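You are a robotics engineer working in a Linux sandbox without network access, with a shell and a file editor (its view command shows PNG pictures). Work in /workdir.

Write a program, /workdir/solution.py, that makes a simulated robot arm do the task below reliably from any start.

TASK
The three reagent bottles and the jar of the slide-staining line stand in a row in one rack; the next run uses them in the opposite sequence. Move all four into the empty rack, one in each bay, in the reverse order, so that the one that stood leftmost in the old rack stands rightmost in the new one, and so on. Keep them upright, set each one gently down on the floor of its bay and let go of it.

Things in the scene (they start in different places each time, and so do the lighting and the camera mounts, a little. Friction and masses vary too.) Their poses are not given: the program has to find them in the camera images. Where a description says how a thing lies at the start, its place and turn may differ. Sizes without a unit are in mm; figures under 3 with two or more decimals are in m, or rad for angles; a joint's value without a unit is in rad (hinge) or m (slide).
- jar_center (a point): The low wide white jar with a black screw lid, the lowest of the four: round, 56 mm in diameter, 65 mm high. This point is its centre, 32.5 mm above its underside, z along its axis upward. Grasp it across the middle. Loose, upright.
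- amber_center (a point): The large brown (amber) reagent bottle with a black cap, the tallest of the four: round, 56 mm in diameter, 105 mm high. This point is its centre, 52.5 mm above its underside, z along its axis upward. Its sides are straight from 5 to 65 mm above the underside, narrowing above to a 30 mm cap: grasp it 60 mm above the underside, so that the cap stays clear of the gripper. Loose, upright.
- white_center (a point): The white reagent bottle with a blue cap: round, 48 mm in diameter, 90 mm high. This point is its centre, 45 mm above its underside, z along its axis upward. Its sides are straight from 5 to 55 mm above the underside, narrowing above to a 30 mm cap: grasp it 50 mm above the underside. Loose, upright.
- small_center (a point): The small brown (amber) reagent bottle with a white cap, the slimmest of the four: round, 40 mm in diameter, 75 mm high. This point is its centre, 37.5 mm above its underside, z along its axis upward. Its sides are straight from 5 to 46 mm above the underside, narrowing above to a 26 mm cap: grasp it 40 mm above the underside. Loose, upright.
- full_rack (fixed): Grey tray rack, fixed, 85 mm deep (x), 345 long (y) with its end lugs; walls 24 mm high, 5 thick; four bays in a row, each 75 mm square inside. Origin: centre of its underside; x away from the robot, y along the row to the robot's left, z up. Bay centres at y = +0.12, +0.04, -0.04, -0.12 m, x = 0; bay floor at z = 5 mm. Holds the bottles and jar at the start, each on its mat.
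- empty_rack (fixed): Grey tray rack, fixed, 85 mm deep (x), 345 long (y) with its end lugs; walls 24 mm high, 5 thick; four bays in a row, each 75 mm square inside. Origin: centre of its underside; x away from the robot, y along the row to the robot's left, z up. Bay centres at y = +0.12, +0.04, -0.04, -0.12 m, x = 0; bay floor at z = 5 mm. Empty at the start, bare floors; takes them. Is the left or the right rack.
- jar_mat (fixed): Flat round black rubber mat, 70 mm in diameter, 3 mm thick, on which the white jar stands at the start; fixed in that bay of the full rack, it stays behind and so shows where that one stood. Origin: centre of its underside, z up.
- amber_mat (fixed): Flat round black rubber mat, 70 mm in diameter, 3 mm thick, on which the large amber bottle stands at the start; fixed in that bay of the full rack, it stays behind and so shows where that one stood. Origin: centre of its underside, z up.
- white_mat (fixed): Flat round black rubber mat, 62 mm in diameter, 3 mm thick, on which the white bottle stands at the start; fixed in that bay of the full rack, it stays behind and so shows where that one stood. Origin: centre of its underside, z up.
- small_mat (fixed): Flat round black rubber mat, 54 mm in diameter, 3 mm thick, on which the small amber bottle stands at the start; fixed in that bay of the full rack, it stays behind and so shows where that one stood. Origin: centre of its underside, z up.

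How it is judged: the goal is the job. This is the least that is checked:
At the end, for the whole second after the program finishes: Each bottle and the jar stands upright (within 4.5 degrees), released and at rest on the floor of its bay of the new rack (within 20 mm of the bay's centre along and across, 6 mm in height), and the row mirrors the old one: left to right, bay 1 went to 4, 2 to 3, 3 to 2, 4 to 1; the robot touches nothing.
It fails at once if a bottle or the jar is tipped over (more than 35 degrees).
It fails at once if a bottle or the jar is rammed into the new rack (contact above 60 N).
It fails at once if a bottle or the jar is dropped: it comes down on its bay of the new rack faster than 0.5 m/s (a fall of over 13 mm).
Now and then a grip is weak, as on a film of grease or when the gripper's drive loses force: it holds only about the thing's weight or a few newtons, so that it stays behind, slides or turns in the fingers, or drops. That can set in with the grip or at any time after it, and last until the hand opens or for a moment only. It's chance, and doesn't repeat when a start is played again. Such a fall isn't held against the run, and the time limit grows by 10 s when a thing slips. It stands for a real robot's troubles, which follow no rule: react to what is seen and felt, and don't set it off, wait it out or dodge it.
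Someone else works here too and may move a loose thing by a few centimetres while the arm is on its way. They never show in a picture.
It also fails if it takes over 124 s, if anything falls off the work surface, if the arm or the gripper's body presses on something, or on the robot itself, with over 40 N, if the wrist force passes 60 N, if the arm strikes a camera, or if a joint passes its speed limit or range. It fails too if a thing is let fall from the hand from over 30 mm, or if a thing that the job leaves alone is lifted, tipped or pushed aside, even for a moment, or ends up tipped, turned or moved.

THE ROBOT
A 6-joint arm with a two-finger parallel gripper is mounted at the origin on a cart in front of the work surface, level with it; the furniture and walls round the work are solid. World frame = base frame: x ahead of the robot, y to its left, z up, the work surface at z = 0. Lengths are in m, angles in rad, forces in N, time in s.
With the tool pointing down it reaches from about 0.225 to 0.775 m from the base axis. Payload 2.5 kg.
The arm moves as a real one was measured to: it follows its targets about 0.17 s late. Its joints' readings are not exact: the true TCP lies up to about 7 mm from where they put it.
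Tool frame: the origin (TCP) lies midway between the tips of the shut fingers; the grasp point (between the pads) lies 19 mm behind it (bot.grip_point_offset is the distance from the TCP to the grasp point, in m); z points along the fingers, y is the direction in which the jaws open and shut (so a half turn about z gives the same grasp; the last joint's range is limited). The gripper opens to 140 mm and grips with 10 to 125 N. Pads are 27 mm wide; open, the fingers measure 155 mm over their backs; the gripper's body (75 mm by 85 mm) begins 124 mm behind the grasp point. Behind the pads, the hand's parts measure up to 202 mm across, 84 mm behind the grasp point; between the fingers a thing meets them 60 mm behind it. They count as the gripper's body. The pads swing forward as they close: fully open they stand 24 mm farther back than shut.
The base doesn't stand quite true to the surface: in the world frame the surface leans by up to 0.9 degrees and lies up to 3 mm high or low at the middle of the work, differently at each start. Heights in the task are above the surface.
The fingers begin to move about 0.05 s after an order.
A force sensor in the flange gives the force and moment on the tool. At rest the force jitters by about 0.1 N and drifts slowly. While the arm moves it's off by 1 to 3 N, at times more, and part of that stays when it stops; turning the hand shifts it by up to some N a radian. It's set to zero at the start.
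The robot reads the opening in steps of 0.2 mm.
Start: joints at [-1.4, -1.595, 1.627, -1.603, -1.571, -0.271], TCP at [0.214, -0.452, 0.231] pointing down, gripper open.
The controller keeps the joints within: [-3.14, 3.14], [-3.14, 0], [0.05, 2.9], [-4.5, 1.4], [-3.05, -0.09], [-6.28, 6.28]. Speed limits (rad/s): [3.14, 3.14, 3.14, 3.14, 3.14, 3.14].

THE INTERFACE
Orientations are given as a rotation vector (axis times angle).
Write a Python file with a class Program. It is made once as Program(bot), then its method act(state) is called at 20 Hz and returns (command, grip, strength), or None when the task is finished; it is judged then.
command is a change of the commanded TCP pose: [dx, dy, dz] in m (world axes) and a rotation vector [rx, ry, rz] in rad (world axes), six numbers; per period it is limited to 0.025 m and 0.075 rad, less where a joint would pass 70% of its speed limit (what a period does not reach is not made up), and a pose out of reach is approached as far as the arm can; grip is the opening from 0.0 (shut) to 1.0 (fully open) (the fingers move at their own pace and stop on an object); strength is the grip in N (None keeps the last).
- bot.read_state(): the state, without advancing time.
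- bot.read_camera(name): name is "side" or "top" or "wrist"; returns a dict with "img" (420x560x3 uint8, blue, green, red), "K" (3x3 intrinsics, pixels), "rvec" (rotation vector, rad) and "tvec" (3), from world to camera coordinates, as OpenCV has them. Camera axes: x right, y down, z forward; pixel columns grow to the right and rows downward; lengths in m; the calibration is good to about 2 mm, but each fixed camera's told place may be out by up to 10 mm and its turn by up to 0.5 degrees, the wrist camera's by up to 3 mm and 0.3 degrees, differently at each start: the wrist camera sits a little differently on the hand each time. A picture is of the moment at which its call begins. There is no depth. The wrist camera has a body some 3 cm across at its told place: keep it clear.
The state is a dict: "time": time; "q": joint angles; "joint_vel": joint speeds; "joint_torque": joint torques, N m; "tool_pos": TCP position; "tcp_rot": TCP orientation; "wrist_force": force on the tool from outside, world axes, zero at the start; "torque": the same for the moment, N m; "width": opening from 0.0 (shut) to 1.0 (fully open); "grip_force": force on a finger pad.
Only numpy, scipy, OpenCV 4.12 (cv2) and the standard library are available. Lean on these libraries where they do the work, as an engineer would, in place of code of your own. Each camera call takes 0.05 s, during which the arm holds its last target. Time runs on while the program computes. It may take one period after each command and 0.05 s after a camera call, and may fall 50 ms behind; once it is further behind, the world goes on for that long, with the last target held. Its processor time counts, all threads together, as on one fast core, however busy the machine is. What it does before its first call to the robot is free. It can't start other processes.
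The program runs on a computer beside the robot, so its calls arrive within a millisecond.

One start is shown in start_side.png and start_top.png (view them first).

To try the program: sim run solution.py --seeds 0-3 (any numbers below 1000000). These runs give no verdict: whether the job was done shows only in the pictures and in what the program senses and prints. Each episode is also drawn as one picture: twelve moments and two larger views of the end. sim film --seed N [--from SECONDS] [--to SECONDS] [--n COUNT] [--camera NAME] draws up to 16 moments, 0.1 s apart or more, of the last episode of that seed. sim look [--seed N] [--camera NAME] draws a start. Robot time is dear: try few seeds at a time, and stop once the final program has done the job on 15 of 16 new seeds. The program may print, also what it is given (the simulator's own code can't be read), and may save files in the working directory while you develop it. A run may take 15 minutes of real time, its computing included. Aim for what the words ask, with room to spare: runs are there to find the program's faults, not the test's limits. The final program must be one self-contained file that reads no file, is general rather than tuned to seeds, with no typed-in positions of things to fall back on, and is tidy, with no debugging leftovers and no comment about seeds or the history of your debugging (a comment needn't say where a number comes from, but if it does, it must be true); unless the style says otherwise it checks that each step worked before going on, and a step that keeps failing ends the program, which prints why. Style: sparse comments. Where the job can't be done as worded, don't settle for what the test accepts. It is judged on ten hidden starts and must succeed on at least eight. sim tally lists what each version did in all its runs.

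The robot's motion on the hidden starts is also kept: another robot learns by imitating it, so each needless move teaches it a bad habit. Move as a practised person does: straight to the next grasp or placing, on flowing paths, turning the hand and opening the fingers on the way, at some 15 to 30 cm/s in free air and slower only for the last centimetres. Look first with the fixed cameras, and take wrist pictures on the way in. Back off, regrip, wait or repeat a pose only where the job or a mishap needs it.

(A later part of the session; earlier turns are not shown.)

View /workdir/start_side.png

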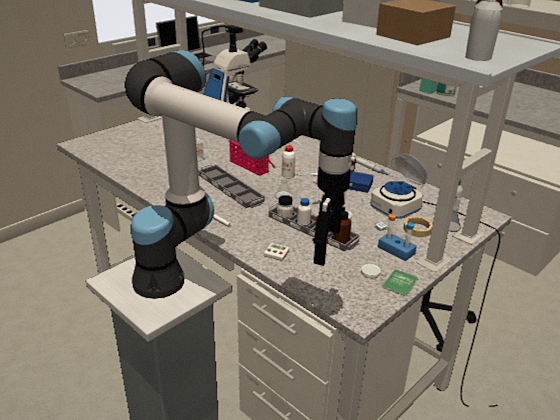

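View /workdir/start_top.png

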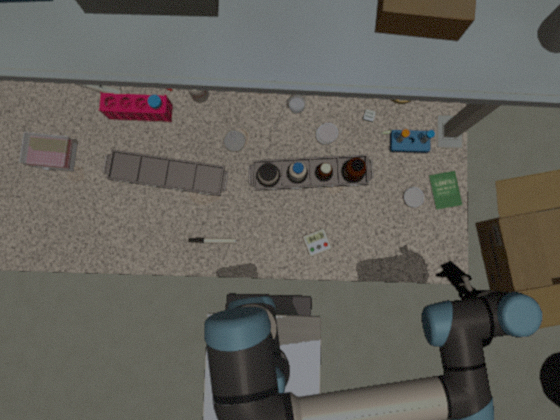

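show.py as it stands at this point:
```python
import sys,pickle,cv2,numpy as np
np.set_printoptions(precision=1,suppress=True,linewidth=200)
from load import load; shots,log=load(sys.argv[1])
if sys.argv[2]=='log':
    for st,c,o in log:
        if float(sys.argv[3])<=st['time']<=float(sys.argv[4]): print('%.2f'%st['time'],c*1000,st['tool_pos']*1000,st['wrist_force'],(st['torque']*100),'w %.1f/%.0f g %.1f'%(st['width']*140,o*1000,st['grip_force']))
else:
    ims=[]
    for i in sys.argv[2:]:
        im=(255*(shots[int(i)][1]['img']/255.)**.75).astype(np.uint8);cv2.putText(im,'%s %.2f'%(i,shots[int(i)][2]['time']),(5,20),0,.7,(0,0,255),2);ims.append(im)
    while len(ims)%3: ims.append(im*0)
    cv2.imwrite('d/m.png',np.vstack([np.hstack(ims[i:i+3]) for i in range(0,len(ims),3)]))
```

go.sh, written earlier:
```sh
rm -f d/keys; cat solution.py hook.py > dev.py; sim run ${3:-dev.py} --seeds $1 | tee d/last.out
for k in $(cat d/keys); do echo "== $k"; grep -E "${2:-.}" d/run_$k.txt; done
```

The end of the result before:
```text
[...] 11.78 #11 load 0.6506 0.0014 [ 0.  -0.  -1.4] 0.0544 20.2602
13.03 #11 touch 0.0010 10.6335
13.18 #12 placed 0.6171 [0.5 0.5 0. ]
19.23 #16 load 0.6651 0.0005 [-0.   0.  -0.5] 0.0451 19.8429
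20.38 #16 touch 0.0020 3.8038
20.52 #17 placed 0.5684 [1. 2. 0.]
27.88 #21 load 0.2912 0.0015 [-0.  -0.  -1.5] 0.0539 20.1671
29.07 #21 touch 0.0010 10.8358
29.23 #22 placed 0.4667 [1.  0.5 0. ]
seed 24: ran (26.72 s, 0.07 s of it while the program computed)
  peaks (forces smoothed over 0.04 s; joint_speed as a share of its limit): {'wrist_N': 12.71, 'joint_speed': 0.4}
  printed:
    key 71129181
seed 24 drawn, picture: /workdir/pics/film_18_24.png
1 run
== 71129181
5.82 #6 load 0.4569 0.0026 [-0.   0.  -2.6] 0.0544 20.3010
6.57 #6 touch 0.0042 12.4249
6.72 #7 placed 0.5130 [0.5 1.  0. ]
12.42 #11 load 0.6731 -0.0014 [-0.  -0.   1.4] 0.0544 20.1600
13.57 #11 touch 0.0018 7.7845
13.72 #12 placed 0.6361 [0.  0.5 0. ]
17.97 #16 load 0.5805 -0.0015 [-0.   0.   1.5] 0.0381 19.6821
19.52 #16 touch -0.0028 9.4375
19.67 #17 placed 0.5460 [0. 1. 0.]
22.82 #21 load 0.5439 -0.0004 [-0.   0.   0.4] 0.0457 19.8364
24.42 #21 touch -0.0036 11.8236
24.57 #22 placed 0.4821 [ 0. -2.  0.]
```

```bash
cd /workdir; bash go.sh 100-107 'SLIP|load|placed|touch|SEARCH|LOST|KNOCK|BAD|OFF|BUMP|spot' | grep -v drawn
```

```text
seed 100: ran (32.93 s, 0.08 s of it while the program computed)
  peaks (forces smoothed over 0.04 s; joint_speed as a share of its limit): {'wrist_N': 14.0, 'joint_speed': 0.39}
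  printed:
    key 81545202
seed 101: ran (27.64 s, 0.09 s of it while the program computed)
  peaks (forces smoothed over 0.04 s; joint_speed as a share of its limit): {'wrist_N': 20.82, 'joint_speed': 0.39}
  printed:
    key 80019886
seed 102: ran (29.67 s, 0.07 s of it while the program computed)
  peaks (forces smoothed over 0.04 s; joint_speed as a share of its limit): {'wrist_N': 17.86, 'joint_speed': 0.37}
  printed:
    key 79616772
seed 103: ran (27.99 s, 0.09 s of it while the program computed)
  peaks (forces smoothed over 0.04 s; joint_speed as a share of its limit): {'wrist_N': 15.56, 'joint_speed': 0.35}
  printed:
    key 79318499
seed 104: ran (28.01 s, 0.06 s of it while the program computed)
  peaks (forces smoothed over 0.04 s; joint_speed as a share of its limit): {'wrist_N': 17.25, 'joint_speed': 0.4}
  printed:
    key 81975885
seed 105: ran (33.07 s, 0.07 s of it while the program computed)
  peaks (forces smoothed over 0.04 s; joint_speed as a share of its limit): {'wrist_N': 52.02, 'joint_speed': 0.36}
  printed:
    key 80128978
seed 106: ran (26.57 s, 0.07 s of it while the program computed)
  peaks (forces smoothed over 0.04 s; joint_speed as a share of its limit): {'wrist_N': 37.79, 'joint_speed': 0.4}
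  printed:
    key 79132693
seed 107: ran (27.43 s, 0.08 s of it while the program computed)
  peaks (forces smoothed over 0.04 s; joint_speed as a share of its limit): {'wrist_N': 27.63, 'joint_speed': 0.33}
  printed:
    key 69742779
8 run
== 79616772
2.62 #1 spot white bottle 0.6007 [-11.   -5.5   0. ]
2.77 #2 spot white bottle 0.6379 [0. 0. 0.]
5.08 #6 load 0.5271 -0.0075 [0.9 2.5 7.5] 0.0462 19.9184
6.47 #6 touch -0.0049 15.5518
6.62 #7 placed 0.5792 [ 1.5 -2.   0. ]
8.18 #8 spot small bottle 0.5809 [-0.5 -0.5  0. ]
8.38 #9 spot small bottle 0.6325 [0.  0.5 0. ]
10.88 #11 load 0.5741 0.0006 [ 0.   0.  -0.6] 0.0383 19.6890
12.18 #11 touch 0.0002 14.4598
12.32 #12 placed 0.6805 [1. 0. 0.]
14.47 #13 spot amber bottle 0.5742 [0.5 2.  0. ]
14.68 #14 spot amber bottle 0.5536 [-0.5  0.5  0. ]
17.82 #16 load 0.6239 -0.0007 [-0.  -0.   0.7] 0.0532 20.1738
19.18 #16 touch 0.0001 12.6541
19.32 #17 placed 0.6195 [0. 0. 0.]
22.07 #18 spot jar 0.6334 [-0.5  0.5  0. ]
22.27 #19 spot jar 0.6718 [ 0.  -0.5  0. ]
25.93 #21 load 0.5122 0.0004 [-0.   0.  -0.4] 0.0540 21.3488
27.38 #21 touch -0.0014 9.5503
27.52 #22 placed 0.5788 [0.5 0.  0. ]
== 79318499
1.74 #1 spot white bottle 0.5827 [ -0.5 -20.    0. ]
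1.89 #2 spot white bottle 0.5943 [0. 0. 0.]
5.99 #6 load 0.4784 -0.0005 [0.  0.  0.5] 0.0460 19.8747
7.09 #6 touch -0.0006 6.8887
7.24 #7 placed 0.4826 [-1. -1.  0.]
9.99 #8 spot amber bottle 0.4446 [-3.  4.  0.]
10.14 #9 spot amber bottle 0.5112 [ 0.  -0.5  0. ]
13.34 #11 load 0.5616 0.0004 [-0.  -0.  -0.4] 0.0547 20.2907
14.49 #11 touch 0.0024 12.0830
14.64 #12 placed 0.5901 [0. 1. 0.]
16.74 #13 spot small bottle 0.4832 [ 1.5 -0.5  0. ]
16.94 #14 spot small bottle 0.5518 [0.  0.5 0. ]
19.44 #16 load 0.4204 -0.0014 [-0.   0.   1.4] 0.0381 19.7018
20.64 #16 touch 0.0016 13.7707
20.79 #17 placed 0.5467 [1. 1. 0.]
22.34 #18 spot jar 0.4693 [-1.  1.  0.]
22.54 #19 spot jar 0.5424 [-0.5 -0.5  0. ]
24.39 #21 load 0.3665 0.0025 [-1.  -0.1 -2.5] 0.0540 20.1682
25.69 #21 touch 0.0003 12.8847
25.84 #22 placed 0.5063 [0.  0.5 0. ]
== 80019886
1.39 #1 spot jar 0.5632 [-1.  -1.5  0. ]
1.54 #2 spot jar 0.5869 [0. 0. 0.]
5.39 #6 load 0.5118 -0.0016 [0.  0.  1.6] 0.0542 20.1206
7.04 #6 touch -0.0082 11.5540
7.19 #7 placed 0.4529 [ 1. -3.  0.]
9.84 #8 spot white bottle 0.6229 [-0.5  2.   0. ]
9.99 #9 spot white bottle 0.6566 [0. 0. 0.]
12.99 #11 load 0.5978 -0.0006 [-0.   0.   0.6] 0.0462 19.8985
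14.29 #11 touch 0.0000 11.8508
14.44 #12 placed 0.5293 [-1.  -0.5  0. ]
16.44 #13 spot amber bottle 0.6450 [-3.  3.  0.]
16.59 #14 spot amber bottle 0.6625 [-0.5 -0.5  0. ]
19.04 #16 load 0.6882 -0.0007 [-0.  -0.   0.7] 0.0539 20.1869
20.44 #16 touch -0.0013 7.1158
20.59 #17 placed 0.6906 [-0.5 -0.5  0. ]
21.94 #18 spot small bottle 0.6554 [-2.  3.  0.]
22.14 #19 spot small bottle 0.5623 [ 1.  -1.5  0. ]
23.84 #21 load 0.5949 -0.0024 [-0.  -0.   2.4] 0.0385 19.6876
25.34 #21 touch -0.0019 16.9680
25.49 #22 placed 0.6417 [0.5 0.  0. ]
== 81545202
2.73 #1 spot small bottle 0.4761 [11.5 20.5  0. ]
3.08 #2 spot small bottle 0.4945 [-1.  -1.5  0. ]
5.48 #6 load 0.3751 -0.0005 [ 0.  -0.   0.5] 0.0383 19.7031
6.93 #6 touch -0.0047 11.6075
7.08 #7 placed 0.5771 [ 1.5 -1.   0. ]
9.03 #8 spot amber bottle 0.4159 [-1.  3.  0.]
9.23 #9 spot amber bottle 0.4771 [-0.5 -1.   0. ]
12.13 #11 load 0.5176 -0.0006 [-0.  -0.   0.6] 0.0527 20.1957
13.63 #11 touch -0.0029 8.8056
13.78 #12 placed 0.5687 [ 1.  -0.5  0. ]
16.28 #13 spot jar 0.4341 [0.5 1.5 0. ]
16.48 #14 spot jar 0.4996 [-0.5 -2.   0. ]
19.98 #16 load 0.5266 0.0005 [ 0.   0.  -0.5] 0.0544 20.1611
21.48 #16 touch -0.0030 6.3489
21.63 #17 placed 0.4688 [ 0.5 -0.5  0. ]
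24.78 #18 spot white bottle 0.5534 [-1.  5.  0.]
24.98 #19 spot white bottle 0.5988 [-0.5 -2.   0. ]
29.08 #21 load 0.5745 -0.0015 [-0.  -0.   1.5] 0.0463 19.9032
30.63 #21 touch -0.0032 5.7892
30.78 #22 placed 0.5361 [1.5 0.  0. ]
== 81975885
2.61 #1 spot small bottle 0.4552 [18.  -0.5  0. ]
2.91 #2 spot small bottle 0.5300 [0.5 0.  0. ]
4.91 #6 load 0.4489 -0.0004 [ 0.  -0.   0.4] 0.0383 19.7054
5.96 #6 touch -0.0000 7.1089
6.11 #7 placed 0.5985 [0.5 0.5 0. ]
7.56 #8 spot white bottle 0.5777 [-0.5  1.5  0. ]
7.71 #9 spot white bottle 0.5767 [0. 0. 0.]
10.11 #11 load 0.6049 0.0005 [ 0.   0.  -0.5] 0.0455 19.8774
11.21 #11 touch 0.0034 15.5881
11.36 #12 placed 0.4749 [0.  1.5 0. ]
13.36 #13 spot jar 0.5614 [ 1. -1.  0.]
13.56 #14 spot jar 0.5971 [0.  0.5 0. ]
16.46 #16 load 0.5080 0.0014 [-0.  -0.  -1.4] 0.0542 20.2546
17.76 #16 touch 0.0002 9.0083
17.91 #17 placed 0.4806 [0. 0. 0.]
20.56 #18 spot amber bottle 0.5102 [ 1.  -1.5  0. ]
20.71 #19 spot amber bottle 0.4849 [0.  0.5 0. ]
24.41 #21 load 0.5345 0.0005 [-0.   0.  -0.5] 0.0544 20.2187
25.76 #21 touch -0.0005 11.8289
25.91 #22 placed 0.5694 [1. 0. 0.]
== 80128978
2.77 #1 spot amber bottle 0.5895 [-12.5 -11.5   0. ]
2.92 #2 spot amber bottle 0.6001 [0.  0.5 0. ]
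5.27 #6 load 0.6745 0.0001 [ 0.  -0.  -0.1] 0.0530 20.1110
5.92 #6 touch 0.0102 54.3947
5.97 #7 load 0.6826 -0.0019 [-0.  -0.   1.9] 0.0530 24.8126
5.97 #7 KNOCK
7.07 #10 load 0.6722 -0.0029 [1.  0.  2.9] 0.0530 20.3022
8.47 #10 touch -0.0051 8.5340
8.62 #11 placed 0.7036 [ 1. -1.  0.]
10.27 #12 spot white bottle 0.5786 [-0.5  4.5  0. ]
10.47 #13 spot white bottle 0.6060 [ 0. -1.  0.]
13.17 #15 load 0.6667 0.0002 [-0.  -0.  -0.2] 0.0448 19.8904
14.67 #15 touch -0.0032 9.6425
14.82 #16 placed 0.5276 [ 1.5 -0.5  0. ]
17.07 #17 spot jar 0.5546 [-0.5  0.   0. ]
17.32 #18 spot jar 0.6035 [ 0.  -0.5  0. ]
20.57 #20 load 0.2713 -0.0079 [-0.   0.   7.9] 0.0540 20.2012
22.02 #20 touch -0.0021 16.7617
22.17 #21 placed 0.5105 [1. 0. 0.]
25.12 #22 spot small bottle 0.6830 [-0.5  1.5  0. ]
25.32 #23 spot small bottle 0.6917 [ 0. -1.  0.]
29.22 #25 load 0.5173 -0.0045 [ 0.  -0.   4.5] 0.0383 19.6780
30.77 #25 touch -0.0027 12.0313
30.92 #26 placed 0.5862 [1.5 0.  0. ]
== 79132693
1.62 #1 spot white bottle 0.3990 [5.5 5.5 0. ]
1.82 #2 spot white bottle 0.5938 [0.  0.5 0. ]
5.62 #6 load 0.5426 -0.0006 [0.  0.  0.6] 0.0457 19.8325
6.28 #6 touch 0.0074 28.5357
6.42 #7 placed 0.4336 [0. 3. 0.]
8.97 #8 spot small bottle 0.6137 [-1.   0.5  0. ]
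9.18 #9 spot small bottle 0.5935 [ 0.  -0.5  0. ]
12.12 #11 load 0.5788 0.0006 [ 0.  -0.  -0.6] 0.0376 19.6395
13.03 #11 touch 0.0080 35.9828
13.18 #12 placed 0.5505 [0.  4.5 0. ]
15.22 #13 spot jar 0.5341 [-2.  -0.5  0. ]
15.43 #14 spot jar 0.5728 [-0.5  0.   0. ]
17.77 #16 load 0.4461 0.0012 [ 0.  -0.  -1.2] 0.0539 20.2681
19.12 #16 touch -0.0008 8.5154
19.27 #17 placed 0.5735 [ 0.5 -0.5  0. ]
20.73 #18 spot amber bottle 0.4689 [-3.  1.  0.]
20.88 #19 spot amber bottle 0.4041 [0. 0. 0.]
22.82 #21 load 0.4531 -0.0006 [ 0.  -0.   0.6] 0.0540 20.0968
24.32 #21 touch -0.0023 18.7711
24.48 #22 placed 0.5171 [ 0.5 -0.5  0. ]
== 69742779
2.73 #1 spot jar 0.4967 [-1.5 11.   0. ]
2.98 #2 spot jar 0.5727 [0.  0.5 0. ]
5.08 #6 load 0.3796 0.0024 [-0.  -0.  -2.4] 0.0542 20.1721
6.18 #6 touch -0.0003 25.7341
6.33 #7 placed 0.5017 [1.  0.5 0. ]
7.78 #8 spot amber bottle 0.5860 [-0.5  1.5  0. ]
7.93 #9 spot amber bottle 0.6091 [ 0.  -0.5  0. ]
10.28 #11 load 0.7138 0.0002 [ 0.   0.  -0.2] 0.0545 20.9476
11.38 #11 touch 0.0031 5.7740
11.53 #12 placed 0.7066 [0.  1.5 0. ]
13.38 #13 spot small bottle 0.5858 [-1.5  1.5  0. ]
13.58 #14 spot small bottle 0.6062 [0.  0.5 0. ]
16.38 #16 load 0.5585 -0.0005 [-0.   0.   0.5] 0.0383 19.6871
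17.63 #16 touch 0.0014 16.7689
17.78 #17 placed 0.6164 [1. 1. 0.]
20.28 #18 spot white bottle 0.6066 [1.5 0.  0. ]
20.43 #19 spot white bottle 0.6247 [0. 0. 0.]
23.13 #20 SLIP -0.0015 23.1315
23.18 #21 load 0.5045 0.0053 [-0.3 -3.4 -5.3] 0.0429 51.6978
23.58 #22 load 0.5726 0.0004 [-0.  -0.  -0.4] 0.0429 51.7107
23.98 #23 load 0.5713 -0.0006 [-0.   0.   0.6] 0.0429 51.7119
24.38 #24 load 0.5381 0.0004 [ 0.  -0.  -0.4] 0.0429 51.7223
25.18 #24 touch 0.0043 16.1891
25.33 #25 placed 0.4842 [0. 2. 0.]
```

```bash
cd /workdir; for k in 80128978 79132693 80019886 81545202; do echo $k; grep -E 'survey|old|new|touch|closed' d/run_$k.txt; done; python3 show.py 80128978 log 5.5 6.2; python3 show.py 79132693 1 2 3 5 6 7 9 10 12
```

View /workdir/d/m.png

```text
80128978
0.00 #0 survey 0.8377 1.7049 [490. 265.   0.   0.] [ 467.5 -217.5    0.     0. ] ['amber bottle', 'white bottle', 'jar', 'small bottle']
2.77 #1 old [476.8 250.3   6.2  13.5] [94. 13.]
2.92 #2 old [476.7 247.7   5.8  12. ] [92. 29.]
3.72 #3 closed 0.0532 18.8458 0.6732 [-3. -1.  0.]
4.72 #4 new [ 464.8 -234.8   -1.5   25.5] [73. 10.]
5.02 #5 new [ 464.3 -235.2   -3.8   25.5] [87. 27.]
5.27 #6 new [ 463.9 -243.2   -4.8   22.5] [99. 43.]
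5.92 #6 touch 0.0102 54.3947
6.87 #8 new [ 466.6 -240.4    9.3   19.5] [99. 51.]
6.97 #9 new [ 466.6 -240.7    9.3   19.5] [100.  52.]
7.07 #10 new [ 466.6 -239.5   10.8   19.5] [103.  51.]
8.47 #10 touch -0.0051 8.5340
8.62 #11 new [ 466.6 -239.7   12.2   22.5] [103.  49.]
10.27 #12 old [476.4 249.7   7.   16.5] [89. 50.]
10.47 #13 old [476.9 249.2   8.5  13.5] [91. 58.]
11.17 #14 closed 0.0448 19.3851 0.7317 [-3.5 -0.5  0. ]
14.67 #15 touch -0.0032 9.6425
14.82 #16 new [ 466.3 -239.7   12.    21. ] [100.  51.]
17.07 #17 old [477.4 249.5  10.   13.5] [94. 70.]
17.32 #18 old [477.4 249.8   9.3  13.5] [99. 75.]
17.97 #19 closed 0.0542 18.8976 0.4798 [-3.  -0.5  0. ]
22.02 #20 touch -0.0021 16.7617
22.17 #21 new [ 465.9 -240.5   11.8   13.5] [99. 50.]
25.12 #22 old [477.6 250.3   8.2  12. ] [97. 79.]
25.32 #23 old [477.6 251.    8.2  10.5] [98. 70.]
26.02 #24 closed 0.0383 19.7214 0.5751 [-4. -1.  0.]
30.77 #25 touch -0.0027 12.0313
79132693
0.00 #0 survey 0.7292 1.4736 [ 535. -190.    0.    0.] [ 454.8  200.3    0.  -130.9] ['white bottle', 'small bottle', 'jar', 'amber bottle']
1.62 #1 old [ 543.7 -185.2    3.8  -12. ] [100.  14.]
1.82 #2 old [ 543.7 -184.8    3.5   -9. ] [94. 29.]
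2.52 #3 closed 0.0457 19.9247 0.6462 [-1.5  0.   0. ]
5.08 #4 new [ 443.6  214.7    4.  -112.9] [74. 32.]
5.38 #5 new [ 442.3  216.1    1.  -118.9] [75. 62.]
5.62 #6 new [ 442.   215.9    0.2 -118.9] [76. 87.]
6.28 #6 touch 0.0074 28.5357
6.42 #7 new [ 441.7  215.7    0.5 -118.9] [78. 75.]
8.97 #8 old [ 543.9 -185.5    4.5  -10.5] [90. 58.]
9.18 #9 old [ 544.4 -185.3    6.   -13.5] [92. 70.]
9.88 #10 closed 0.0376 19.5395 0.5842 [-1.5 -0.5  0. ]
13.03 #11 touch 0.0080 35.9828
13.18 #12 new [ 443.3  216.     6.8 -118.9] [83. 70.]
15.22 #13 old [ 544.7 -184.8    5.2  -12. ] [91. 83.]
15.43 #14 old [ 544.7 -184.     4.5  -10.5] [93. 81.]
16.07 #15 closed 0.0540 20.1717 0.5475 [-1.5  1.   0. ]
19.12 #16 touch -0.0008 8.5154
19.27 #17 new [ 443.2  215.7    6.5 -118.9] [82. 68.]
20.73 #18 old [ 545.  -183.3    4.5  -12. ] [92. 75.]
20.88 #19 old [ 545.2 -183.3    4.5  -12. ] [94. 68.]
21.68 #20 closed 0.0542 19.2398 0.5257 [-1.5 -0.5  0. ]
24.32 #21 touch -0.0023 18.7711
80019886
0.00 #0 survey 0.8207 1.6473 [ 460.  -195.     0.    43.6] [487.2 202.8   0.  -78.5] ['jar', 'white bottle', 'amber bottle', 'small bottle']
1.39 #1 old [ 460.1 -197.7    7.5   42.1] [86. 10.]
1.54 #2 old [ 459.9 -195.4    1.    43.6] [95. 23.]
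2.29 #3 closed 0.0542 19.5802 0.5689 [-2.   0.5  0. ]
4.89 #4 new [495.2 214.4   7.  -51.5] [86. 20.]
5.19 #5 new [495.5 214.9   4.2 -50. ] [84. 41.]
5.39 #6 new [495.7 214.7   6.2 -50. ] [81. 64.]
7.04 #6 touch -0.0082 11.5540
7.19 #7 new [495.7 214.7   4.5 -44. ] [85. 59.]
9.84 #8 old [ 460.6 -195.7    5.    39.1] [93. 47.]
9.99 #9 old [ 461.6 -195.6    6.5   37.6] [96. 59.]
10.74 #10 closed 0.0462 19.3486 0.7291 [-1.  0.  0.]
14.29 #11 touch 0.0000 11.8508
14.44 #12 new [495.2 214.2   3.5 -44. ] [89. 59.]
16.44 #13 old [ 461.6 -195.6    3.5   37.6] [92. 74.]
16.59 #14 old [ 461.6 -195.1    3.    43.6] [92. 75.]
17.44 #15 closed 0.0540 19.0881 0.6450 [-1.5 -0.5  0. ]
20.44 #16 touch -0.0013 7.1158
20.59 #17 new [495.  214.2   4.8 -48.5] [98. 52.]
21.94 #18 old [ 461.6 -194.4    2.5   39.1] [92. 73.]
22.14 #19 old [ 462.1 -194.4    3.3   40.6] [98. 67.]
22.84 #20 closed 0.0386 19.7829 0.6219 [-1.5 -0.5  0. ]
25.34 #21 touch -0.0019 16.9680
81545202
0.00 #0 survey 0.6969 1.6429 [ 515.   245.     0.  -174.5] [ 428.4 -280.4    0.   157.1] ['small bottle', 'amber bottle', 'jar', 'white bottle']
2.73 #1 old [ 526.2  267.9   -2.3 -188. ] [77. 12.]
3.08 #2 old [ 526.3  266.1   -1.  -197. ] [79. 26.]
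3.73 #3 closed 0.0385 19.7770 0.5210 [-1.5  0.   0. ]
5.08 #4 new [ 446.1 -273.8    5.2  167.6] [85. 12.]
5.28 #5 new [ 444.7 -266.     7.8  167.6] [76. 30.]
5.48 #6 new [ 445.5 -276.2    4.2  164.6] [87. 47.]
6.93 #6 touch -0.0047 11.6075
7.08 #7 new [ 445.3 -273.5    5.5  167.6] [89. 53.]
9.03 #8 old [ 524.8  264.7    2.3 -179. ] [79. 50.]
9.23 #9 old [ 524.4  265.     1.8 -180.5] [85. 64.]
9.93 #10 closed 0.0528 19.7388 0.5542 [-1.5 -0.5  0. ]
13.63 #11 touch -0.0029 8.8056
13.78 #12 new [ 445.1 -272.2    7.5  163.1] [96. 56.]
16.28 #13 old [ 524.6  265.     4.2 -182. ] [88. 81.]
16.48 #14 old [ 524.4  265.2    3.5 -180.5] [92. 85.]
17.18 #15 closed 0.0545 19.5361 0.5563 [-0.5  0.5  0. ]
21.48 #16 touch -0.0030 6.3489
21.63 #17 new [ 445.2 -273.2    6.5  161.6] [98. 55.]
24.78 #18 old [ 524.9  268.2    3.5 -183.5] [91. 85.]
24.98 #19 old [ 524.2  266.8    2.  -179. ] [94. 75.]
25.68 #20 closed 0.0463 20.2211 0.6586 [-1.5 -0.5  0. ]
30.63 #21 touch -0.0032 5.7892
5.52 [ 465.  -122.2   65.9] [ 465.6 -117.5  107.9] [ 0.7 -1.6 -0.9] [-10.7   1.    6.4] w 53.0/44 g 20.1
5.57 [ 465.  -122.2   59. ] [ 465.5 -119.5   96.9] [ 2.1 -1.6 -1.8] [-7.9  0.5  5.3] w 53.0/44 g 20.1
5.62 [ 465.  -122.2   53.7] [ 465.3 -120.8   86.5] [ 1.5 -0.9 -2.5] [-4.6  0.9  5.7] w 53.0/44 g 20.1
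5.67 [ 465.  -122.2   49.8] [ 465.2 -121.4   77. ] [ 1.6 -0.7 -2.4] [-4.6  2.1  6.2] w 53.0/44 g 20.1
5.72 [ 465.  -122.2   47.3] [ 465.  -121.8   68.7] [ 1.7 -0.6 -3. ] [-0.9  1.4  5.9] w 53.0/44 g 20.1
5.77 [ 465.  -122.2   46.6] [ 464.9 -122.    61.9] [ 1.7 -0.2 -1.8] [-1.3  2.3  6.3] w 53.0/44 g 20.1
5.82 [ 465.  -122.2   45.9] [ 464.8 -122.    56.4] [ 1.4 -0.7 -2.6] [-0.7  1.   6.5] w 53.0/44 g 20.1
5.87 [ 465.  -122.2   45.2] [ 464.8 -122.1   52.4] [ 1.9 -0.7 -2.6] [0.4 3.3 6.1] w 53.0/44 g 20.1
5.92 [ 465.2 -122.3   50.6] [ 465.2 -122.3   50.6] [-11.6   7.4  51.9] [270.1 470.8   6.4] w 53.0/44 g 24.5
5.97 [ 465.  -122.2   53.2] [ 466.1 -122.9   50.2] [-12.4   5.9  54.3] [240.1 490.    1.8] w 53.0/44 g 24.8
6.07 [ 465.  -122.2   58.4] [ 466.  -122.9   50.5] [-1.6  0.6 16. ] [26.5 88.1 -1.5] w 53.0/44 g 21.7
6.12 [ 465.  -122.2   66.3] [ 465.7 -122.6   50.8] [ 1.6 -0.7 -1.8] [-5.6 -9.3  6.5] w 53.0/44 g 20.3
6.17 [ 465.  -122.2   76.8] [ 464.9 -122.2   52.1] [ 1.  -0.2 -2.8] [4.3 5.5 6.1] w 53.0/44 g 20.3
```

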